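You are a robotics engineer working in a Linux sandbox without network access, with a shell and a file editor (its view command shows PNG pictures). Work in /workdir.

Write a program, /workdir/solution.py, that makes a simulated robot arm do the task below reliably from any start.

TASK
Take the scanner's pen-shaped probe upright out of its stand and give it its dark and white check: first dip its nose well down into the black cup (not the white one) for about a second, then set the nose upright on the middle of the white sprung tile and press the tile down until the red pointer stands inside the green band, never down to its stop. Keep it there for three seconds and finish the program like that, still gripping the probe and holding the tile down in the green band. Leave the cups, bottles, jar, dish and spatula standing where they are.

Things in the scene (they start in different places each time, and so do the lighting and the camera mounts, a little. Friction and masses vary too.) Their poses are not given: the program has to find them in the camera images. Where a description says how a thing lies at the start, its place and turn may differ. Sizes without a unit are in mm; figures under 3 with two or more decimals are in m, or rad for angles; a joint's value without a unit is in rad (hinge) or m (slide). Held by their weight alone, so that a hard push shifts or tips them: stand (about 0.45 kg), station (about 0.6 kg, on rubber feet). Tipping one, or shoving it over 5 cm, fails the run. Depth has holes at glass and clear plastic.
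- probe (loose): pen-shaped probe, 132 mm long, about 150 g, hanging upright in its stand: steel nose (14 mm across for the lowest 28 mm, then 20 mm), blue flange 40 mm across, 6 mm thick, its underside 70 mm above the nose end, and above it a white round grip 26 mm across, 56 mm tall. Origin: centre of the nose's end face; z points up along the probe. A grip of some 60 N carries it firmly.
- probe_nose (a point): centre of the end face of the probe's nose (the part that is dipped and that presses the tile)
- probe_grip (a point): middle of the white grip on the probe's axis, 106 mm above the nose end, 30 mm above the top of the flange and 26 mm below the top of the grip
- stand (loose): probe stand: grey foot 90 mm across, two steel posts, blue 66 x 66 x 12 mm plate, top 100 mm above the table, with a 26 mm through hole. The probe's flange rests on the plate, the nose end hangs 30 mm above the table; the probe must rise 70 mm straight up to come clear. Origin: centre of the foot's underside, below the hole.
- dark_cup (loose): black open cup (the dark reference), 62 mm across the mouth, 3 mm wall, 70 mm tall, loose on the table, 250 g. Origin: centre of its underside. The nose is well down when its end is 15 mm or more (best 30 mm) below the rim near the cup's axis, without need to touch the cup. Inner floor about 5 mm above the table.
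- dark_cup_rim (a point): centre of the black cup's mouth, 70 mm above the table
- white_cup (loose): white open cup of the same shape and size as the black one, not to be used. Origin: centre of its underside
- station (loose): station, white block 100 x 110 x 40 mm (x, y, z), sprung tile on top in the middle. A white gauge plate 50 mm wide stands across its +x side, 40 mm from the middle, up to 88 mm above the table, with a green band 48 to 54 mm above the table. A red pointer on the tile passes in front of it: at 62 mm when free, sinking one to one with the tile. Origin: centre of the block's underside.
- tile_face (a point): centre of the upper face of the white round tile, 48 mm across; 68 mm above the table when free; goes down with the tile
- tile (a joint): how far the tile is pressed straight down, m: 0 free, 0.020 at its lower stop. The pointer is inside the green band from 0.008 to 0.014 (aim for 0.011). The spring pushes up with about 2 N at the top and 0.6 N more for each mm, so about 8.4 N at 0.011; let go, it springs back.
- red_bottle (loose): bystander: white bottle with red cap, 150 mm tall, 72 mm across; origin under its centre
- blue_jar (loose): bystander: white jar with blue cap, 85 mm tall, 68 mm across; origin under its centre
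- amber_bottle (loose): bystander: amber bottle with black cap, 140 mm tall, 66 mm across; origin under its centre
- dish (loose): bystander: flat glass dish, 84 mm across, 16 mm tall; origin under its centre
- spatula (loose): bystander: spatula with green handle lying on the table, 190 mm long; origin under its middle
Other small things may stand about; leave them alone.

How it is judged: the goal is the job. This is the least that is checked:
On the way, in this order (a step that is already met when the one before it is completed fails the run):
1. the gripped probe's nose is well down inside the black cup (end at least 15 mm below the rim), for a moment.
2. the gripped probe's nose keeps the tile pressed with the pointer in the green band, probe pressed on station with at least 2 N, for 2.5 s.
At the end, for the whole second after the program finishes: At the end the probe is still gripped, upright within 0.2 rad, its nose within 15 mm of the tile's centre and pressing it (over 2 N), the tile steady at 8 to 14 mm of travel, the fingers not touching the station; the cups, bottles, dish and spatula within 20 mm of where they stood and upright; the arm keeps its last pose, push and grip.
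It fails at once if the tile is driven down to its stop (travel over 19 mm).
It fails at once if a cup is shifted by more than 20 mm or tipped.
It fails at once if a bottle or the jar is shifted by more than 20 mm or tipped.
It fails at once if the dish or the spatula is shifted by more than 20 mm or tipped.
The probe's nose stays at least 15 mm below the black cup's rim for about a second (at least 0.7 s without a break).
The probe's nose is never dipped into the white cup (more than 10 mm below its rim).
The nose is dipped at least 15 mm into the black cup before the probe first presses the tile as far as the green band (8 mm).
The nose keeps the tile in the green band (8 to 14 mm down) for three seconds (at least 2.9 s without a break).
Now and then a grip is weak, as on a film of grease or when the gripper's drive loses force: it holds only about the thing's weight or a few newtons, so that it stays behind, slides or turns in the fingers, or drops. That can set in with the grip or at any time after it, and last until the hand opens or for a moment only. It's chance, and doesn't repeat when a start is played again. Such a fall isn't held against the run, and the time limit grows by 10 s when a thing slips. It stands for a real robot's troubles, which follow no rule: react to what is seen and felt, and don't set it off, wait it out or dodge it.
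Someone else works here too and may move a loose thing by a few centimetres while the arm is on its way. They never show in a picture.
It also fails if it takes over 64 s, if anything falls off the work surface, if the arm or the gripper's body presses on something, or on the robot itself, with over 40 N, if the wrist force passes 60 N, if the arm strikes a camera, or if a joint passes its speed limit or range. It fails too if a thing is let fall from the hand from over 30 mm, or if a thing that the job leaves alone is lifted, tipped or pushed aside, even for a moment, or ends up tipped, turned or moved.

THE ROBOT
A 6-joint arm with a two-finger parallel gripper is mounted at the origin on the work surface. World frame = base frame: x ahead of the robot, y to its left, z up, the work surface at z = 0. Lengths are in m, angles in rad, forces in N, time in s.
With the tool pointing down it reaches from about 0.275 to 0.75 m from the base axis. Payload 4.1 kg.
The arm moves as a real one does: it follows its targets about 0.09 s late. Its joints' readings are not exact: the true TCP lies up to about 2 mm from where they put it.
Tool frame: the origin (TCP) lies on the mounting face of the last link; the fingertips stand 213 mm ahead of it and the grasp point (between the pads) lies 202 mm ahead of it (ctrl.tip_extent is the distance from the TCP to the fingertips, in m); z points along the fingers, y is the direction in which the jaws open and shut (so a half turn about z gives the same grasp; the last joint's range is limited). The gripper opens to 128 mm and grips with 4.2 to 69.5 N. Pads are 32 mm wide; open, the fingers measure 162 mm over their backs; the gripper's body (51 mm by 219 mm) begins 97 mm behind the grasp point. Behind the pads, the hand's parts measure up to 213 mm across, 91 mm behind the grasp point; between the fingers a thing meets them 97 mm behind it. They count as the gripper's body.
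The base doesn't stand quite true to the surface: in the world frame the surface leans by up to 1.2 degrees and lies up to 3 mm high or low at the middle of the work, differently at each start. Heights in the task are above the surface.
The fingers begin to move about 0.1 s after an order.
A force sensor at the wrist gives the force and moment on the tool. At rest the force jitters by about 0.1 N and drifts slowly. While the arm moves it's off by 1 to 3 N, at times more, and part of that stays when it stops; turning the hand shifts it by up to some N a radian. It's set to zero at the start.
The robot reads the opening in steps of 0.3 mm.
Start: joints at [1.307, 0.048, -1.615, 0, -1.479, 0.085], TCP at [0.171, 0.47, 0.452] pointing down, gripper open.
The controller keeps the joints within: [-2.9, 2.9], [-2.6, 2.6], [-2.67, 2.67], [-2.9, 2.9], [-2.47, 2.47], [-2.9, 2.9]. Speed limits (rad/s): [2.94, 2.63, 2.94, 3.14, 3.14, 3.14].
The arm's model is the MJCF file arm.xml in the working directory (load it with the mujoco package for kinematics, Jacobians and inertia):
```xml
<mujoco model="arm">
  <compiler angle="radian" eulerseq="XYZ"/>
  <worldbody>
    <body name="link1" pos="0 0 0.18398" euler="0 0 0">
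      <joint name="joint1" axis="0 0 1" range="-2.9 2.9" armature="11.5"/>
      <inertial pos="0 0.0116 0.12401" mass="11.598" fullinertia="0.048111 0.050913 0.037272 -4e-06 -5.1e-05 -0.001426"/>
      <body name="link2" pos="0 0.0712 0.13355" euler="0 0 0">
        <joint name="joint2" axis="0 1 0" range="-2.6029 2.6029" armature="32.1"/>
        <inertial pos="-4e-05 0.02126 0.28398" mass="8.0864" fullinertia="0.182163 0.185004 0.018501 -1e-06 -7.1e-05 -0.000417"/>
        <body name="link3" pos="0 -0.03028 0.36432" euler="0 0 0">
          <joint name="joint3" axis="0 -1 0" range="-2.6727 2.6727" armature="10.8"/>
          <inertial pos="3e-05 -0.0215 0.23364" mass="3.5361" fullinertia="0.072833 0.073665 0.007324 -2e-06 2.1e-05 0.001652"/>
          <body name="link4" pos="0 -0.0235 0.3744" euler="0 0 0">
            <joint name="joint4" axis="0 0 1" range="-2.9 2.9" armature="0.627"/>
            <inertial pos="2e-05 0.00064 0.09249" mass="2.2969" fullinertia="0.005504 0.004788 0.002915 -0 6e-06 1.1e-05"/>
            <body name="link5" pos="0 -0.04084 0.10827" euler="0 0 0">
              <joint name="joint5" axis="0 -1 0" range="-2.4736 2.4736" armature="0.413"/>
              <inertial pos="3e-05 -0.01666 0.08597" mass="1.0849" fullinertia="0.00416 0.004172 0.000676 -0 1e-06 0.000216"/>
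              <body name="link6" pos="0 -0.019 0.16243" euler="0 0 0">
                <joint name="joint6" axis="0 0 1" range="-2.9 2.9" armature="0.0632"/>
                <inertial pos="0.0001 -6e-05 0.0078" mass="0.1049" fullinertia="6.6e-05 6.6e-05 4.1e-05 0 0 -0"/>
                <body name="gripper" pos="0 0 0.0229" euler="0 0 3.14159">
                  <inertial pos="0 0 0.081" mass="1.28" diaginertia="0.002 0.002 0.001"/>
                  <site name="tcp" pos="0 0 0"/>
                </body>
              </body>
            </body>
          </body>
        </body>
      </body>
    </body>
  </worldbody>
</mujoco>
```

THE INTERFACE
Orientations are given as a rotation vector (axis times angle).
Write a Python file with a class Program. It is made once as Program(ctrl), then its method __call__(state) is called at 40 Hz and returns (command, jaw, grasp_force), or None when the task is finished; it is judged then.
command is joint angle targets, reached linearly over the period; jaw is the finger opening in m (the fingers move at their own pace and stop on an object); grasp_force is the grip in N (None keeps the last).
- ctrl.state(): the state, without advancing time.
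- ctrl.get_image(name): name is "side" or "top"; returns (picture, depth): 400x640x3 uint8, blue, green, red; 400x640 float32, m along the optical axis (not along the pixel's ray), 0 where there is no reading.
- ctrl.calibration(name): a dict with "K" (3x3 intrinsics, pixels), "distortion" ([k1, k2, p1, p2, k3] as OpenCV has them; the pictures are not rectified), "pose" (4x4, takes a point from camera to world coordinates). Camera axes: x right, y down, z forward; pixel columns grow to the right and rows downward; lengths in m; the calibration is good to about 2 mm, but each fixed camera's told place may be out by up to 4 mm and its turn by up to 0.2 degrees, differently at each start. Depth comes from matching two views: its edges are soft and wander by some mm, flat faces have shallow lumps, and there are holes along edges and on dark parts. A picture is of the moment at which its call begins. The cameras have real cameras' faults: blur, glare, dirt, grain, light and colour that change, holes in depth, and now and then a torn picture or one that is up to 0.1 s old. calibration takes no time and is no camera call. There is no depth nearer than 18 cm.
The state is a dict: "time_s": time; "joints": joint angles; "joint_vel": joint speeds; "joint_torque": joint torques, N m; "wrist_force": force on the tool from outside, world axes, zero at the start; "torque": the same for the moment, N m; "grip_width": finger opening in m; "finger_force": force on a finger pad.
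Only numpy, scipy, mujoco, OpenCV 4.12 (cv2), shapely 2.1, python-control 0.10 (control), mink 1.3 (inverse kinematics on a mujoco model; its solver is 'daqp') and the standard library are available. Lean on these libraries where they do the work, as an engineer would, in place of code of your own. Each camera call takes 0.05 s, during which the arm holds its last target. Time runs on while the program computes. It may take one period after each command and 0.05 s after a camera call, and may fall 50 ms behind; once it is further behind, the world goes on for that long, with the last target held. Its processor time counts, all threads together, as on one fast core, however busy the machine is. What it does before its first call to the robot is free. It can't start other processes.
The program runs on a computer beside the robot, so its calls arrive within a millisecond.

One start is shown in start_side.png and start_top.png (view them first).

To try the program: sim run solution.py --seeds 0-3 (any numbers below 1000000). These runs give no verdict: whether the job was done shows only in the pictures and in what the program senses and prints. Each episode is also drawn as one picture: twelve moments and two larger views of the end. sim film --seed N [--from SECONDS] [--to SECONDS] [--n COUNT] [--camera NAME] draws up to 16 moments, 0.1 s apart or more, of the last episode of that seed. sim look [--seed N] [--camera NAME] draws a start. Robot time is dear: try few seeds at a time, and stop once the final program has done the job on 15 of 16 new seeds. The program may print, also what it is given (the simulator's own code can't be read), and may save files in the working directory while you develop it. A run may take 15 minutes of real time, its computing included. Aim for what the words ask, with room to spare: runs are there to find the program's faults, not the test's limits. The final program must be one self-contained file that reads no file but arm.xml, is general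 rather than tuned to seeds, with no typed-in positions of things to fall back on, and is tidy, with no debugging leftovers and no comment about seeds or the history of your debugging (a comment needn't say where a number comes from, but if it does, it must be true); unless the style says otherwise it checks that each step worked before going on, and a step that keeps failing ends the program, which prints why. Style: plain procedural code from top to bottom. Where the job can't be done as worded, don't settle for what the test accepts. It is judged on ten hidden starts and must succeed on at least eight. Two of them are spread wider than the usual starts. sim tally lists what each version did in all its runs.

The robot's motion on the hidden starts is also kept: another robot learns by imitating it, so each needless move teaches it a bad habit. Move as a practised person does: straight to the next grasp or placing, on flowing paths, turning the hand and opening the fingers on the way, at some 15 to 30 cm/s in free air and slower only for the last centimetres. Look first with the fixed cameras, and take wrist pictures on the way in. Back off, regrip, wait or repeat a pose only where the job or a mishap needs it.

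```bash
cd /workdir; ls -la; cat arm.xml | head -5; sim --help; nproc
```

View /workdir/start_side.png

View /workdir/start_top.png

```text
total 792
drwxr-xr-x  3 agent agent   4096 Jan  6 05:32 .
drwxr-xr-x 23 root  root    4096 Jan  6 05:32 ..
-rw-r--r--  1 agent agent   2088 Jan  1  1970 arm.xml
drwxr-xr-x  2 agent agent   4096 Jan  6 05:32 pics
-rw-r--r--  1 agent agent 483691 Jan  1  1970 start_side.png
-rw-r--r--  1 agent agent 305868 Jan  1  1970 start_top.png
<mujoco model="arm">
  <compiler angle="radian" eulerseq="XYZ"/>
  <worldbody>
    <body name="link1" pos="0 0 0.18398" euler="0 0 0">
      <joint name="joint1" axis="0 0 1" range="-2.9 2.9" armature="11.5"/>
usage: sim [-h] {run,look,film,tally} ...

positional arguments:
  {run,look,film,tally}

options:
  -h, --help            show this help message and exit
4
```

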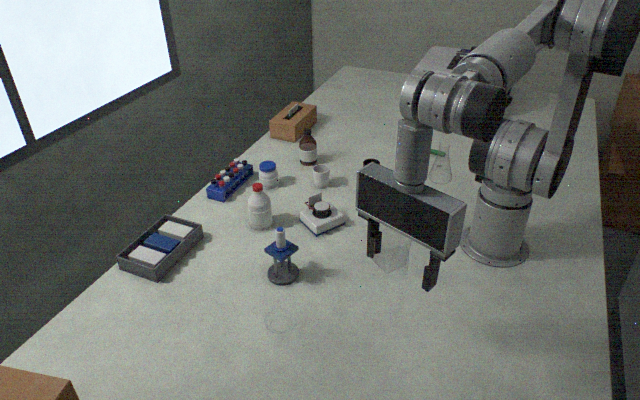

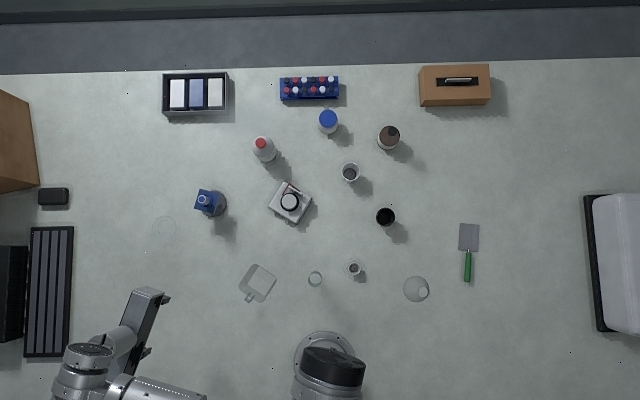

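```bash
cd /workdir; sim run --help; sim look --help; sim film --help; sim tally; ls pics; python -c "import matplotlib; print(matplotlib.__version__)"
mkdir -p data; cat > cap.py <<'E'
import numpy as np, pickle, time, os
class Program:
    def __init__(s, ctrl):
        s.c=ctrl
        d={'state':ctrl.state(),'tip':ctrl.tip_extent}
        for n in ('top','side'):
            d[n]=[ctrl.get_image(n) for _ in range(4)]
            d[n+'_cal']=ctrl.calibration(n)
        k=len(os.listdir('data'))
        pickle.dump(d,open(f'data/cap_{time.time():.3f}.pkl','wb'))
        print(d['state'],d['top_cal'],d['side_cal'],dir(ctrl), ctrl.state()['time_s'])
    def __call__(s,st): return None
E
sim run cap.py --seeds 0-1; ls data pics
```

```text
usage: sim run [-h] [--seeds SEEDS] [--film] program

positional arguments:
  program

options:
  -h, --help     show this help message and exit
  --seeds SEEDS
  --film
usage: sim look [-h] [--seed SEED] [--camera CAMERA]

options:
  -h, --help       show this help message and exit
  --seed SEED
  --camera CAMERA
usage: sim film [-h] [--seed SEED] [--from START] [--to STOP] [--n N]
                [--camera CAMERA]

options:
  -h, --help       show this help message and exit
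  --seed SEED
  --from START
  --to STOP
  --n N
  --camera CAMERA
no runs yet
3.11.2
seed 0: ran (1.7 s)
  peaks (forces smoothed over 0.04 s; joint_speed as a share of its limit): {'wrist_N': 0.03, 'joint_speed': 0.0}
  printed:
    {'time_s': 0.0, 'joints': array([ 1.30688607e+00,  4.85734919e-02, -1.61448720e+00,  8.86357650e-05,
           -1.47893723e+00,  8.48623522e-02]), 'joint_vel': array([ 8.72813220e-04, -3.74792612e-04, -1.50193708e-03, -3.63709008e-04,
           -1.02370440e-03,  1.28784975e-05]), 'joint_torque': array([-6.39221172e-03, -3.33340868e+01,  3.20644860e+01, -1.44009191e+00,
           -1.90878675e-02,  1.06997114e-02]), 'wrist_force': array([0., 0., 0.]), 'torque': array([-2.80681087e-05, -3.94927256e-04,  2.38895604e-04]), 'finger_force': 0.0, 'grip_width': 0.12842699999999999} {'K': array([[486.76,   0.  , 316.42],
           [  0.  , 486.76, 177.2 ],
           [  0.  ,   0.  ,   1.  ]]), 'distortion': array([0., 0., 0., 0., 0.]), 'pose': array([[-0.00589902, -0.9884374 ,  0.1515147 ,  0.35617788],
           [-0.99993188,  0.00735665,  0.00906166, -0.0273591 ],
           [-0.01007152, -0.15145092, -0.98841347,  1.62575559],
           [ 0.        ,  0.        ,  0.        ,  1.        ]])} {'K': array([[489.59,   0.  , 316.41],
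           [  0.  , 489.59, 177.19],
           [  0.  ,   0.  ,   1.  ]]), 'distortion': array([0., 0., 0., 0., 0.]), 'pose': array([[-0.90178054, -0.23797977,  0.36077345,  0.01096328],
           [-0.43205511,  0.47521104, -0.76648734,  1.21884276],
           [ 0.01096496, -0.84707738, -0.53135645,  0.95656042],
           [ 0.        ,  0.        ,  0.        ,  1.        ]])} ['PlanningError', '__class__', '__delattr__', '__dict__', '__dir__', '__doc__', '__eq__', '__format__', '__ge__', '__getattribute__', '__getstate__', '__gt__', '__hash__', '__init__', '__init_subclass__', '__le__', '__lt__', '__module__', '__ne__', '__new__', '__reduce__', '__reduce_ex__', '__repr__', '__setattr__', '__sizeof__', '__str__', '__subclasshook__', '__weakref__', 'calibration', 'get_image', 'state', 'tip_extent'] 0.4
seed 1: ran (1.7 s)
  peaks (forces smoothed over 0.04 s; joint_speed as a share of its limit): {'wrist_N': 0.03, 'joint_speed': 0.0}
  printed:
    {'time_s': 0.0, 'joints': array([ 1.30691307e+00,  4.81949901e-02, -1.61560580e+00,  7.75982398e-05,
           -1.47893814e+00,  8.49087487e-02]), 'joint_vel': array([-0.00023603,  0.00017098, -0.00162711,  0.00023617,  0.0019091 ,
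            0.00110926]), 'joint_torque': array([-5.48994389e-01, -3.67393194e+01,  3.03132367e+01, -1.49552687e+00,
            7.72460877e-02,  2.48544827e-02]), 'wrist_force': array([0., 0., 0.]), 'torque': array([0.00457743, 0.00305144, 0.00172483]), 'finger_force': 0.0, 'grip_width': 0.12842699999999999} {'K': array([[486.76,   0.  , 316.42],
           [  0.  , 486.76, 177.2 ],
           [  0.  ,   0.  ,   1.  ]]), 'distortion': array([0., 0., 0., 0., 0.]), 'pose': array([[-2.00669495e-02, -9.89730492e-01,  1.41530459e-01,
             3.67880533e-01],
           [-9.99796047e-01,  2.01871594e-02, -5.86513889e-04,
             2.36330511e-03],
           [-2.27660725e-03, -1.41513363e-01, -9.89933728e-01,
             1.64948944e+00],
           [ 0.00000000e+00,  0.00000000e+00,  0.00000000e+00,
             1.00000000e+00]])} {'K': array([[489.59,   0.  , 316.41],
           [  0.  , 489.59, 177.19],
           [  0.  ,   0.  ,   1.  ]]), 'distortion': array([0., 0., 0., 0., 0.]), 'pose': array([[-0.91201499, -0.21571297,  0.34885035,  0.02601665],
           [-0.41014023,  0.48729469, -0.77092728,  1.24500042],
           [-0.00369391, -0.8461748 , -0.53289263,  0.96207392],
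           [ 0.        ,  0.        ,  0.        ,  1.        ]])} ['PlanningError', '__class__', '__delattr__', '__dict__', '__dir__', '__doc__', '__eq__', '__format__', '__ge__', '__getattribute__', '__getstate__', '__gt__', '__hash__', '__init__', '__init_subclass__', '__le__', '__lt__', '__module__', '__ne__', '__new__', '__reduce__', '__reduce_ex__', '__repr__', '__setattr__', '__sizeof__', '__str__', '__subclasshook__', '__weakref__', 'calibration', 'get_image', 'state', 'tip_extent'] 0.4
2 run
data:
cap_1799213599.142.pkl
cap_1799213599.340.pkl

pics:
```

```bash
cd /workdir; sim run cap.py --seeds 2-15 | grep -c ran; ls data pics; sim tally
cat > v.py <<'E'
import pickle,glob,numpy as np,cv2
fs=sorted(glob.glob('data/cap*'))
D=[pickle.load(open(f,'rb')) for f in fs]
for k in range(0,16,8):
  for n,sl in (('top',np.s_[60:340,120:520]),('side',np.s_[90:370,130:530])):
    ims=[d[n][0][0][sl] for d in D[k:k+8]]
    cv2.imwrite(f'pics/{n}{k}.png',cv2.resize(np.vstack([np.hstack(ims[i:i+2]) for i in range(0,8,2)]),None,fx=1.5,fy=1.5,interpolation=cv2.INTER_CUBIC))
E
python v.py
```

View /workdir/pics/top0.png

View /workdir/pics/side0.png

View /workdir/pics/top8.png

```text
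14
data:
cap_1799213599.142.pkl
cap_1799213599.340.pkl
cap_1799213613.272.pkl
cap_1799213613.285.pkl
cap_1799213613.394.pkl
cap_1799213613.495.pkl
cap_1799213619.371.pkl
cap_1799213619.384.pkl
cap_1799213619.534.pkl
cap_1799213619.634.pkl
cap_1799213625.275.pkl
cap_1799213625.347.pkl
cap_1799213625.364.pkl
cap_1799213625.682.pkl
cap_1799213629.820.pkl
cap_1799213630.078.pkl

pics:
version 1, cap.py: 16 runs, on seeds 0-15; peak wrist force 0 N, highest fall 0 mm, largest shift of a thing to be left alone 0 mm
The program as it stands hasn't run.
```

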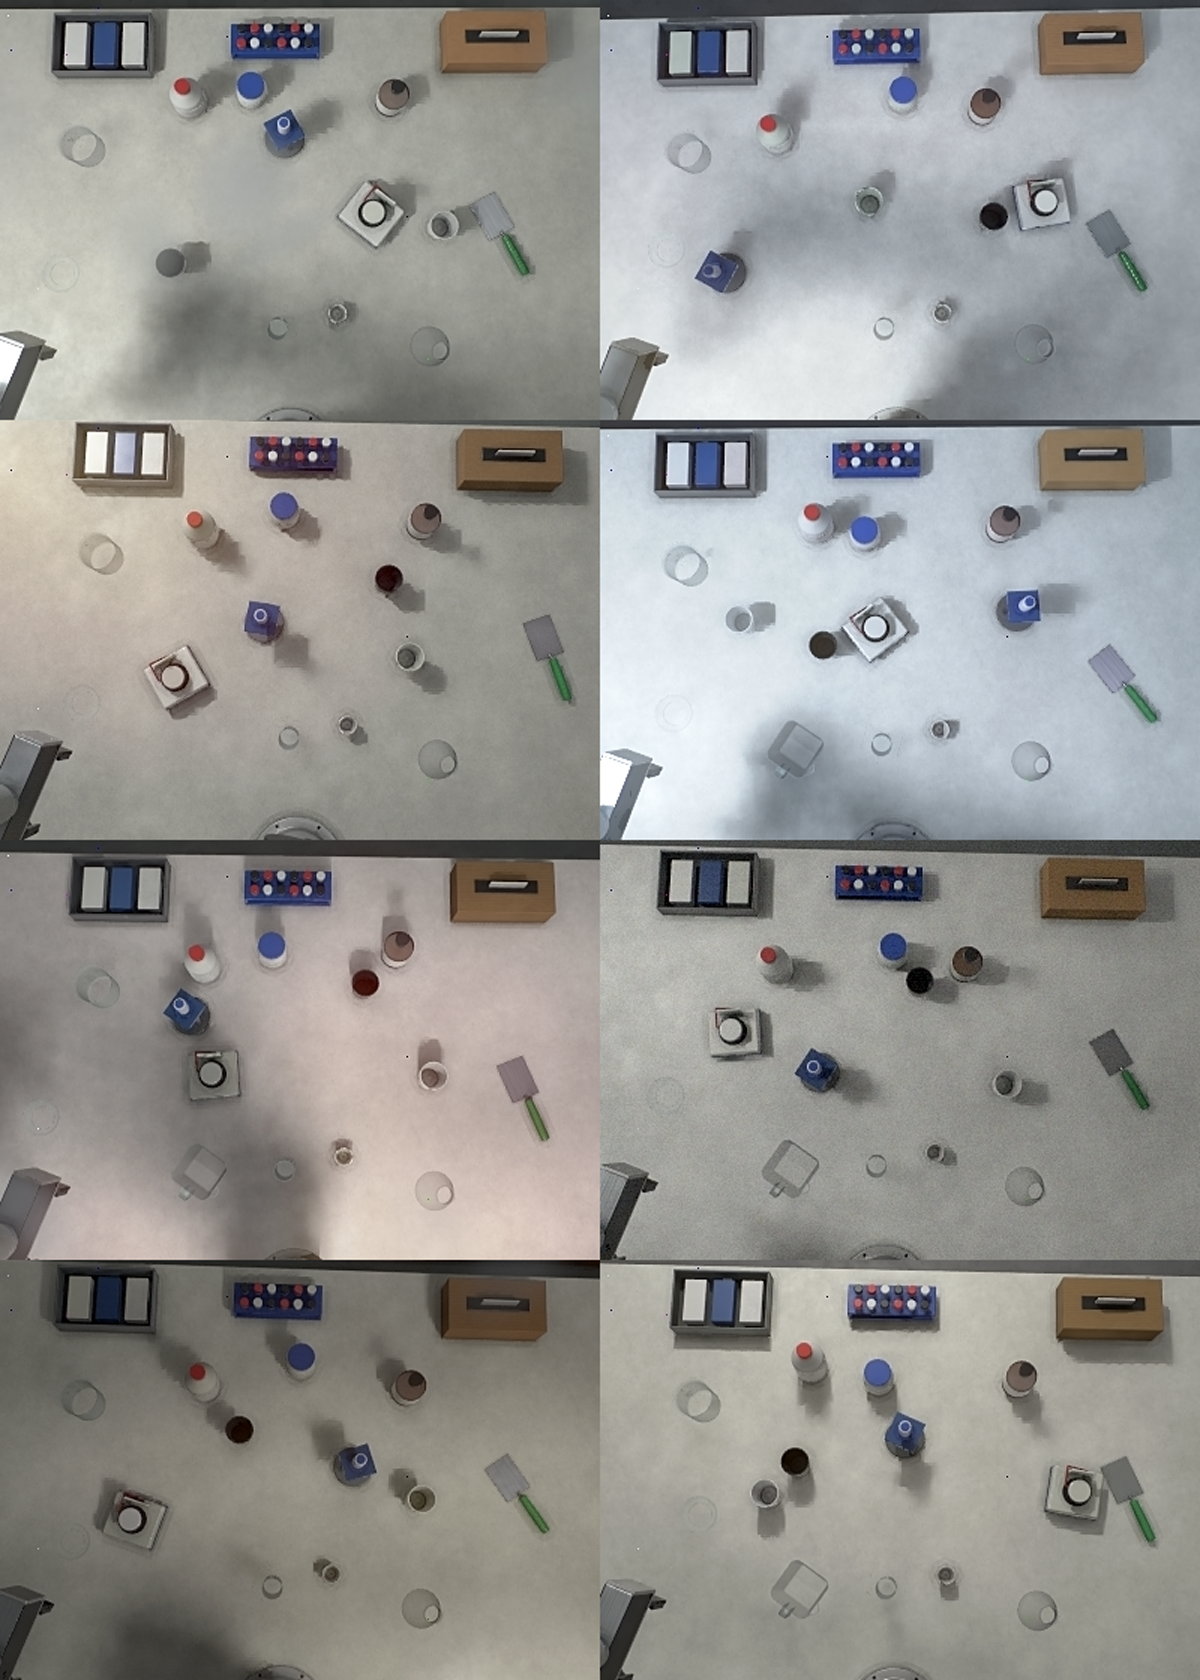

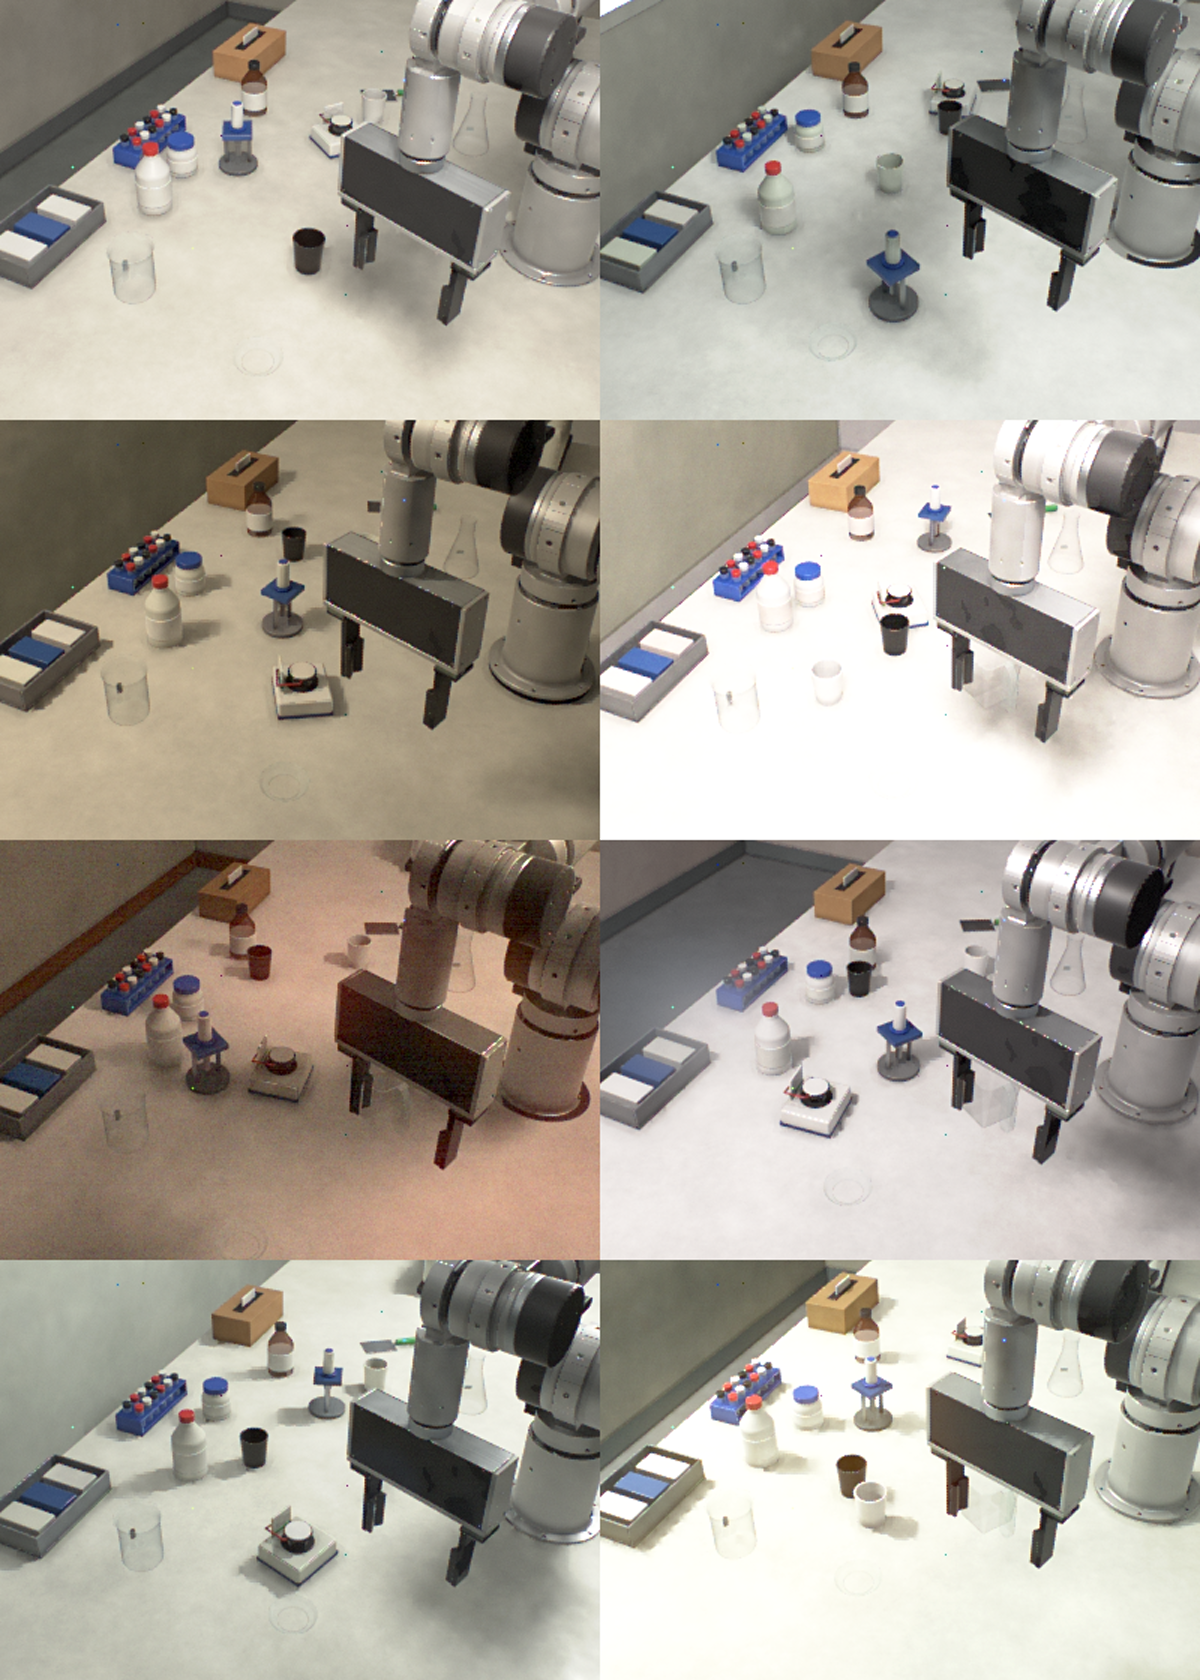

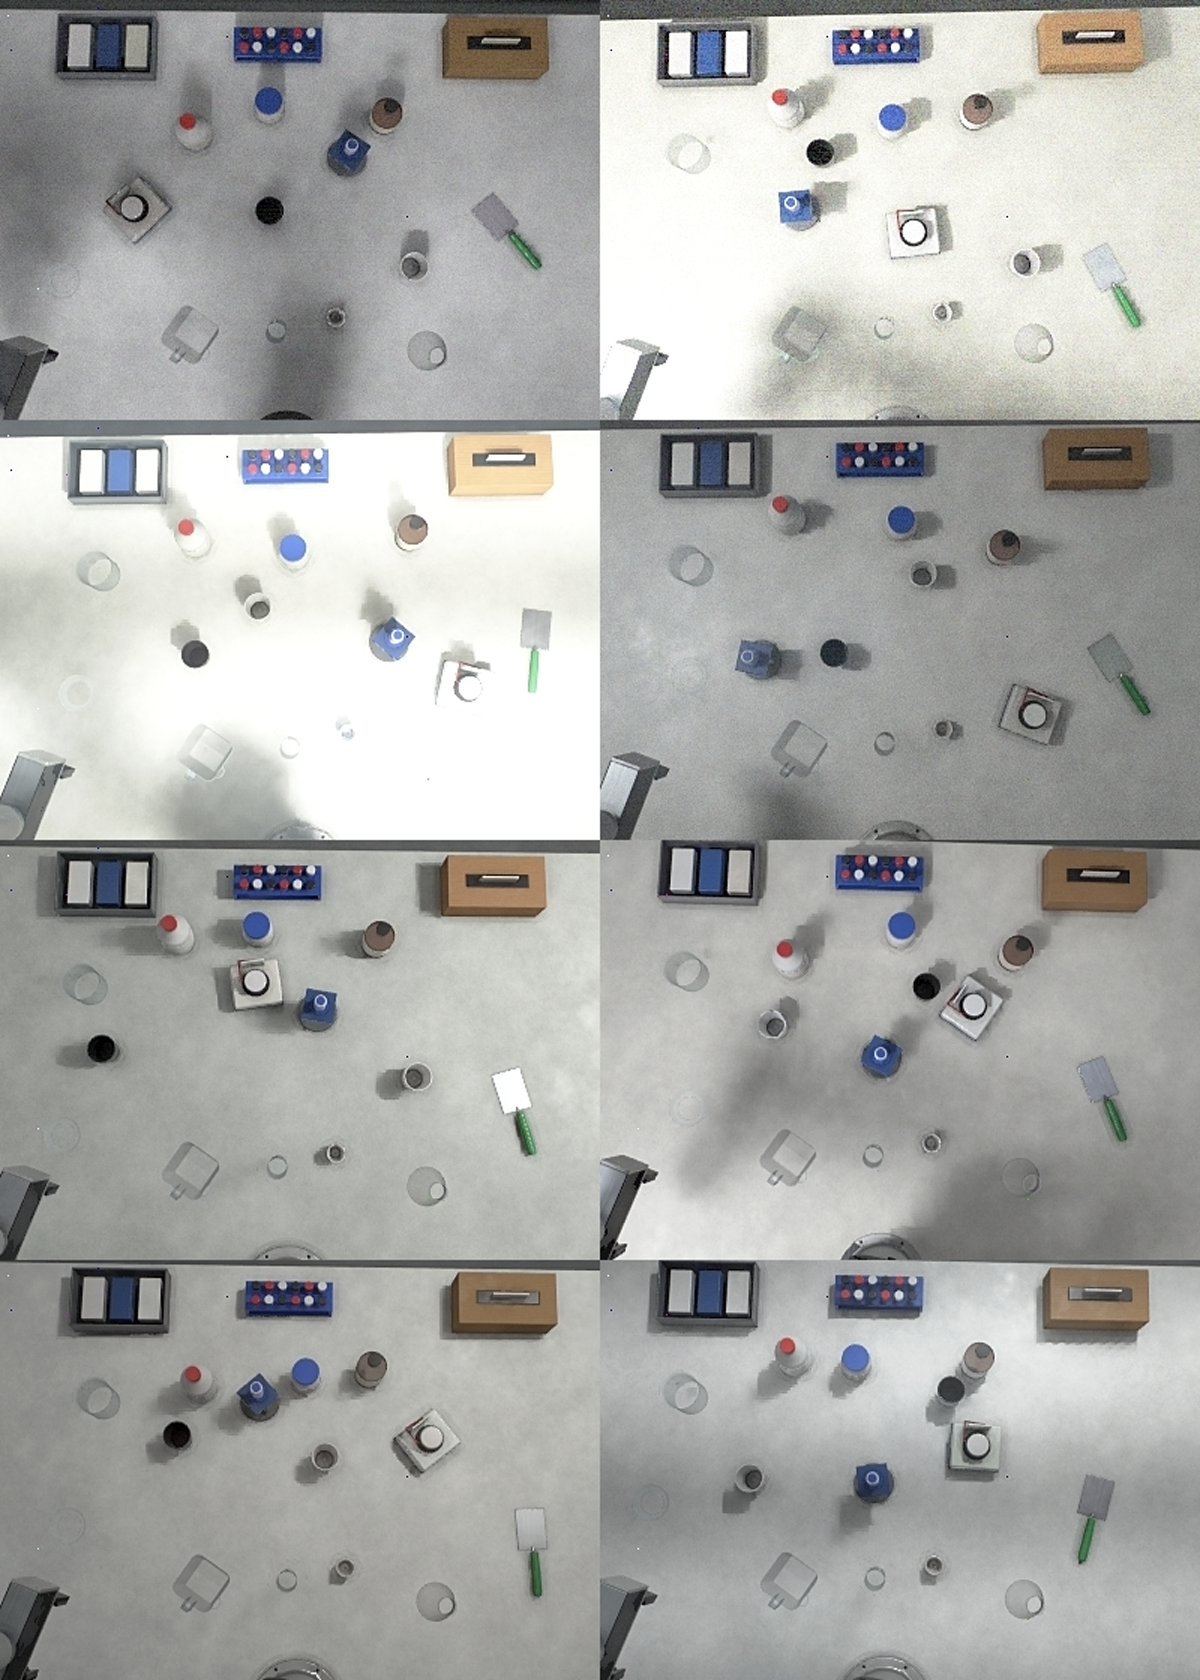

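```bash
cd /workdir; cat > v2.py <<'E'
import pickle,glob,numpy as np,cv2
import matplotlib; matplotlib.use('Agg'); import matplotlib.pyplot as plt
fs=sorted(glob.glob('data/cap*'))
D=[pickle.load(open(f,'rb')) for f in fs]
def cloud(dep,cal):
    K=cal['K'];v,u=np.mgrid[:400,:640]
    p=np.stack([(u-K[0,2])/K[0,0]*dep,(v-K[1,2])/K[1,1]*dep,dep],-1)
    P=p@cal['pose'][:3,:3].T+cal['pose'][:3,3];P[dep==0]=np.nan;return P
fig,ax=plt.subplots(4,2,figsize=(18,20))
for i,k in enumerate((0,3,5,9)):
  for j,(n,sl) in enumerate((('top',np.s_[90:320,150:490]),('side',np.s_[90:320,180:520]))):
    P=cloud(D[k][n][0][1],D[k][n+'_cal'])
    ax[i,j].imshow(P[...,2][sl],vmin=-.02,vmax=.17,cmap='turbo')
plt.tight_layout();plt.savefig('pics/d.png',dpi=90)
for d in D:
  o=[]
  for n in('top','side'):
    P=cloud(d[n][0][1],d[n+'_cal']);m=(P[...,0]>.15)&(P[...,0]<.8)&(abs(P[...,1])<.5)&(abs(P[...,2])<.03)
    q=P[m]
    for t in(.01,.005,.004):
      A=np.c_[q[:,0]-.5,q[:,1],np.ones(len(q))];c=np.linalg.lstsq(A,q[:,2],rcond=None)[0];r=q[:,2]-A@c;q=q[abs(r)<t]
    dd=d[n][0][1]-d[n][1][1]
    o+=[np.round(c*1000,1),round(r.std()*1e3,1),round(np.median(abs(dd[m]))*1e3,2),d[n+'_cal']['distortion'].any()]
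  print(*o)
E
python v2.py
```

View /workdir/pics/d.png

```text
[-0.2 11.   0.2] 2.7 4.08 False [-5.3 10.8 -5.8] 2.6 4.1 False
[-17.6   1.1  -0.6] 2.7 4.22 False [-19.7  -4.1  -1.7] 2.6 4.58 False
[18.4  5.5 -6. ] 2.7 4.19 False [18.4 -0.2 -3.1] 2.5 4.1 False
[-1.3 17.4 -0.6] 2.7 4.17 False [ 2.7 17.1 -3.4] 2.5 5.51 False
[-13.6  -4.4  -0.3] 2.7 4.19 False [-13.4  -1.6  -1.5] 2.6 4.15 False
[ 7.1 14.8 -2. ] 2.7 4.17 False [ 8.1 15.4 -7.8] 2.5 4.27 False
[-7.1 -0.9 -2. ] 2.7 4.16 False [-7.2 -5.3  1. ] 2.5 4.05 False
[13.  13.3 -5.6] 2.7 4.17 False [ 8.  13.1  4. ] 2.6 4.27 False
[-15.3   0.2  10.2] 2.7 4.05 False [-10.9   3.1  10.8] 2.5 4.06 False
[-10.1  -8.1   1.1] 2.7 4.17 False [-13.5  -5.5  -5.1] 2.5 4.25 False
[ 4.3 -6.9 -4. ] 2.7 4.27 False [ 7.4 -8.8 -4.9] 2.6 4.37 False
[-10.1   3.8   5.1] 2.7 4.15 False [-13.8   4.9   0.2] 2.5 4.07 False
[15.7 -7.7 -1.1] 2.7 4.18 False [ 15.4 -11.1   4.6] 2.6 4.15 False
[-13.    8.9   1.4] 2.7 4.23 False [-14.5   9.1  -1.3] 2.5 4.22 False
[ 3.7 16.8 -2.9] 2.7 4.15 False [ 3.7 15.5 -2.4] 2.5 4.22 False
[ 8.2 -9.5 -3. ] 2.7 4.16 False [12.3 -9.7  2.3] 2.5 4.07 False
```

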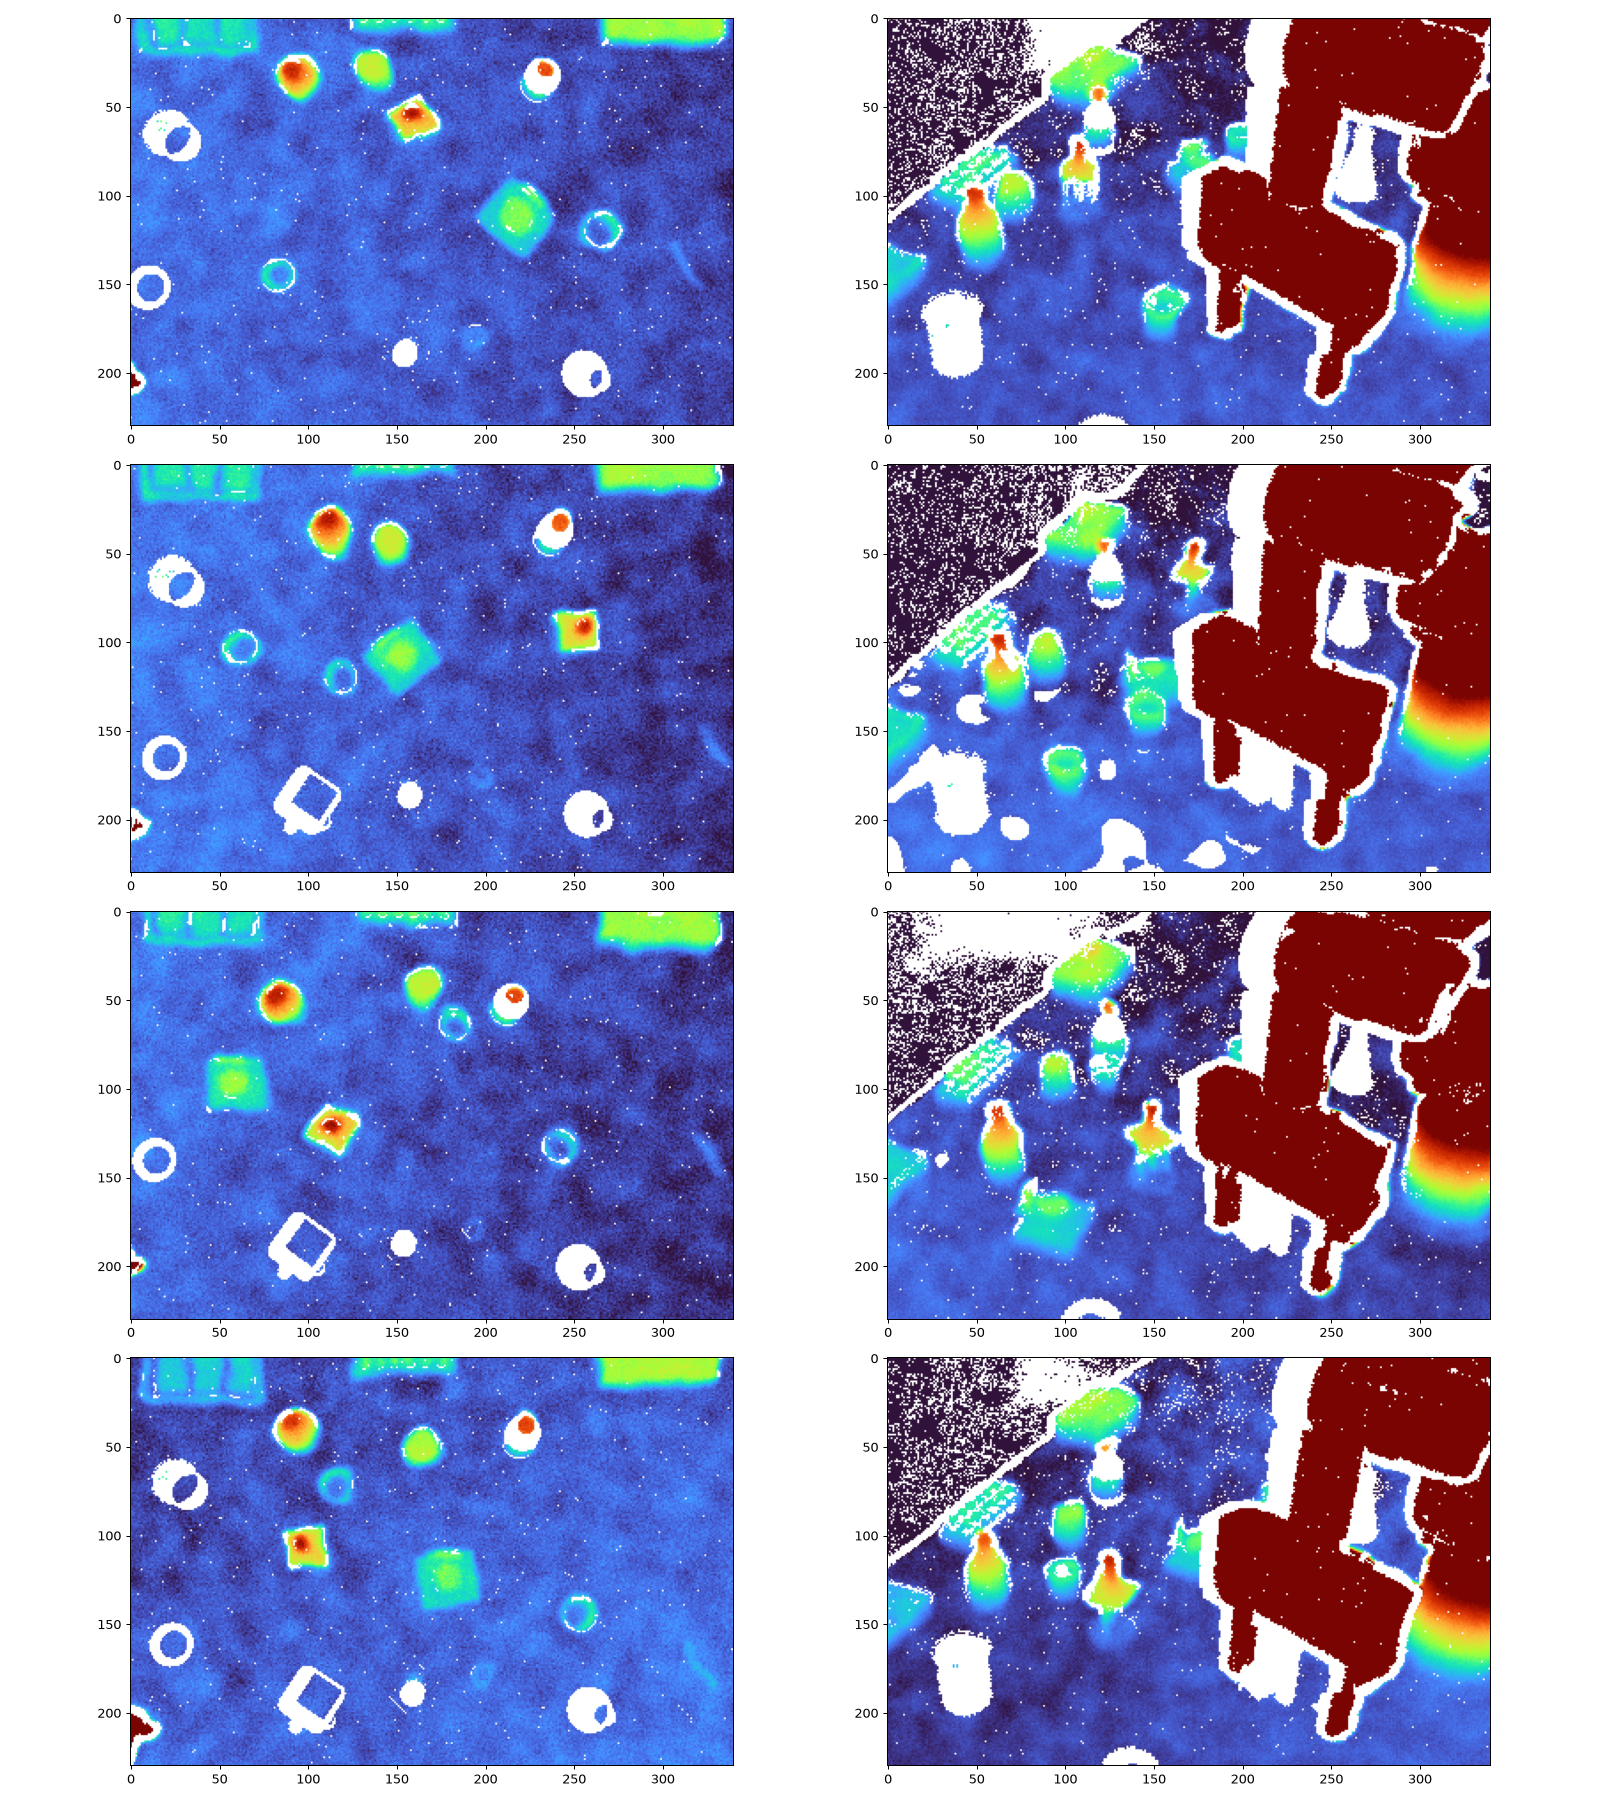

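```bash
cd /workdir; cat > v3.py <<'E'
import pickle,glob,numpy as np,cv2
fs=sorted(glob.glob('data/cap*'))
D=[pickle.load(open(f,'rb')) for f in fs]
a=cv2.resize(D[3]['top'][0][0][140:240,240:430],None,fx=7,fy=7,interpolation=cv2.INTER_CUBIC)
b=cv2.resize(D[5]['side'][0][0][150:300,200:390],None,fx=7,fy=7,interpolation=cv2.INTER_CUBIC)
cv2.imwrite('pics/z.png',np.vstack([a,b]))
E
python v3.py
```

View /workdir/pics/z.png

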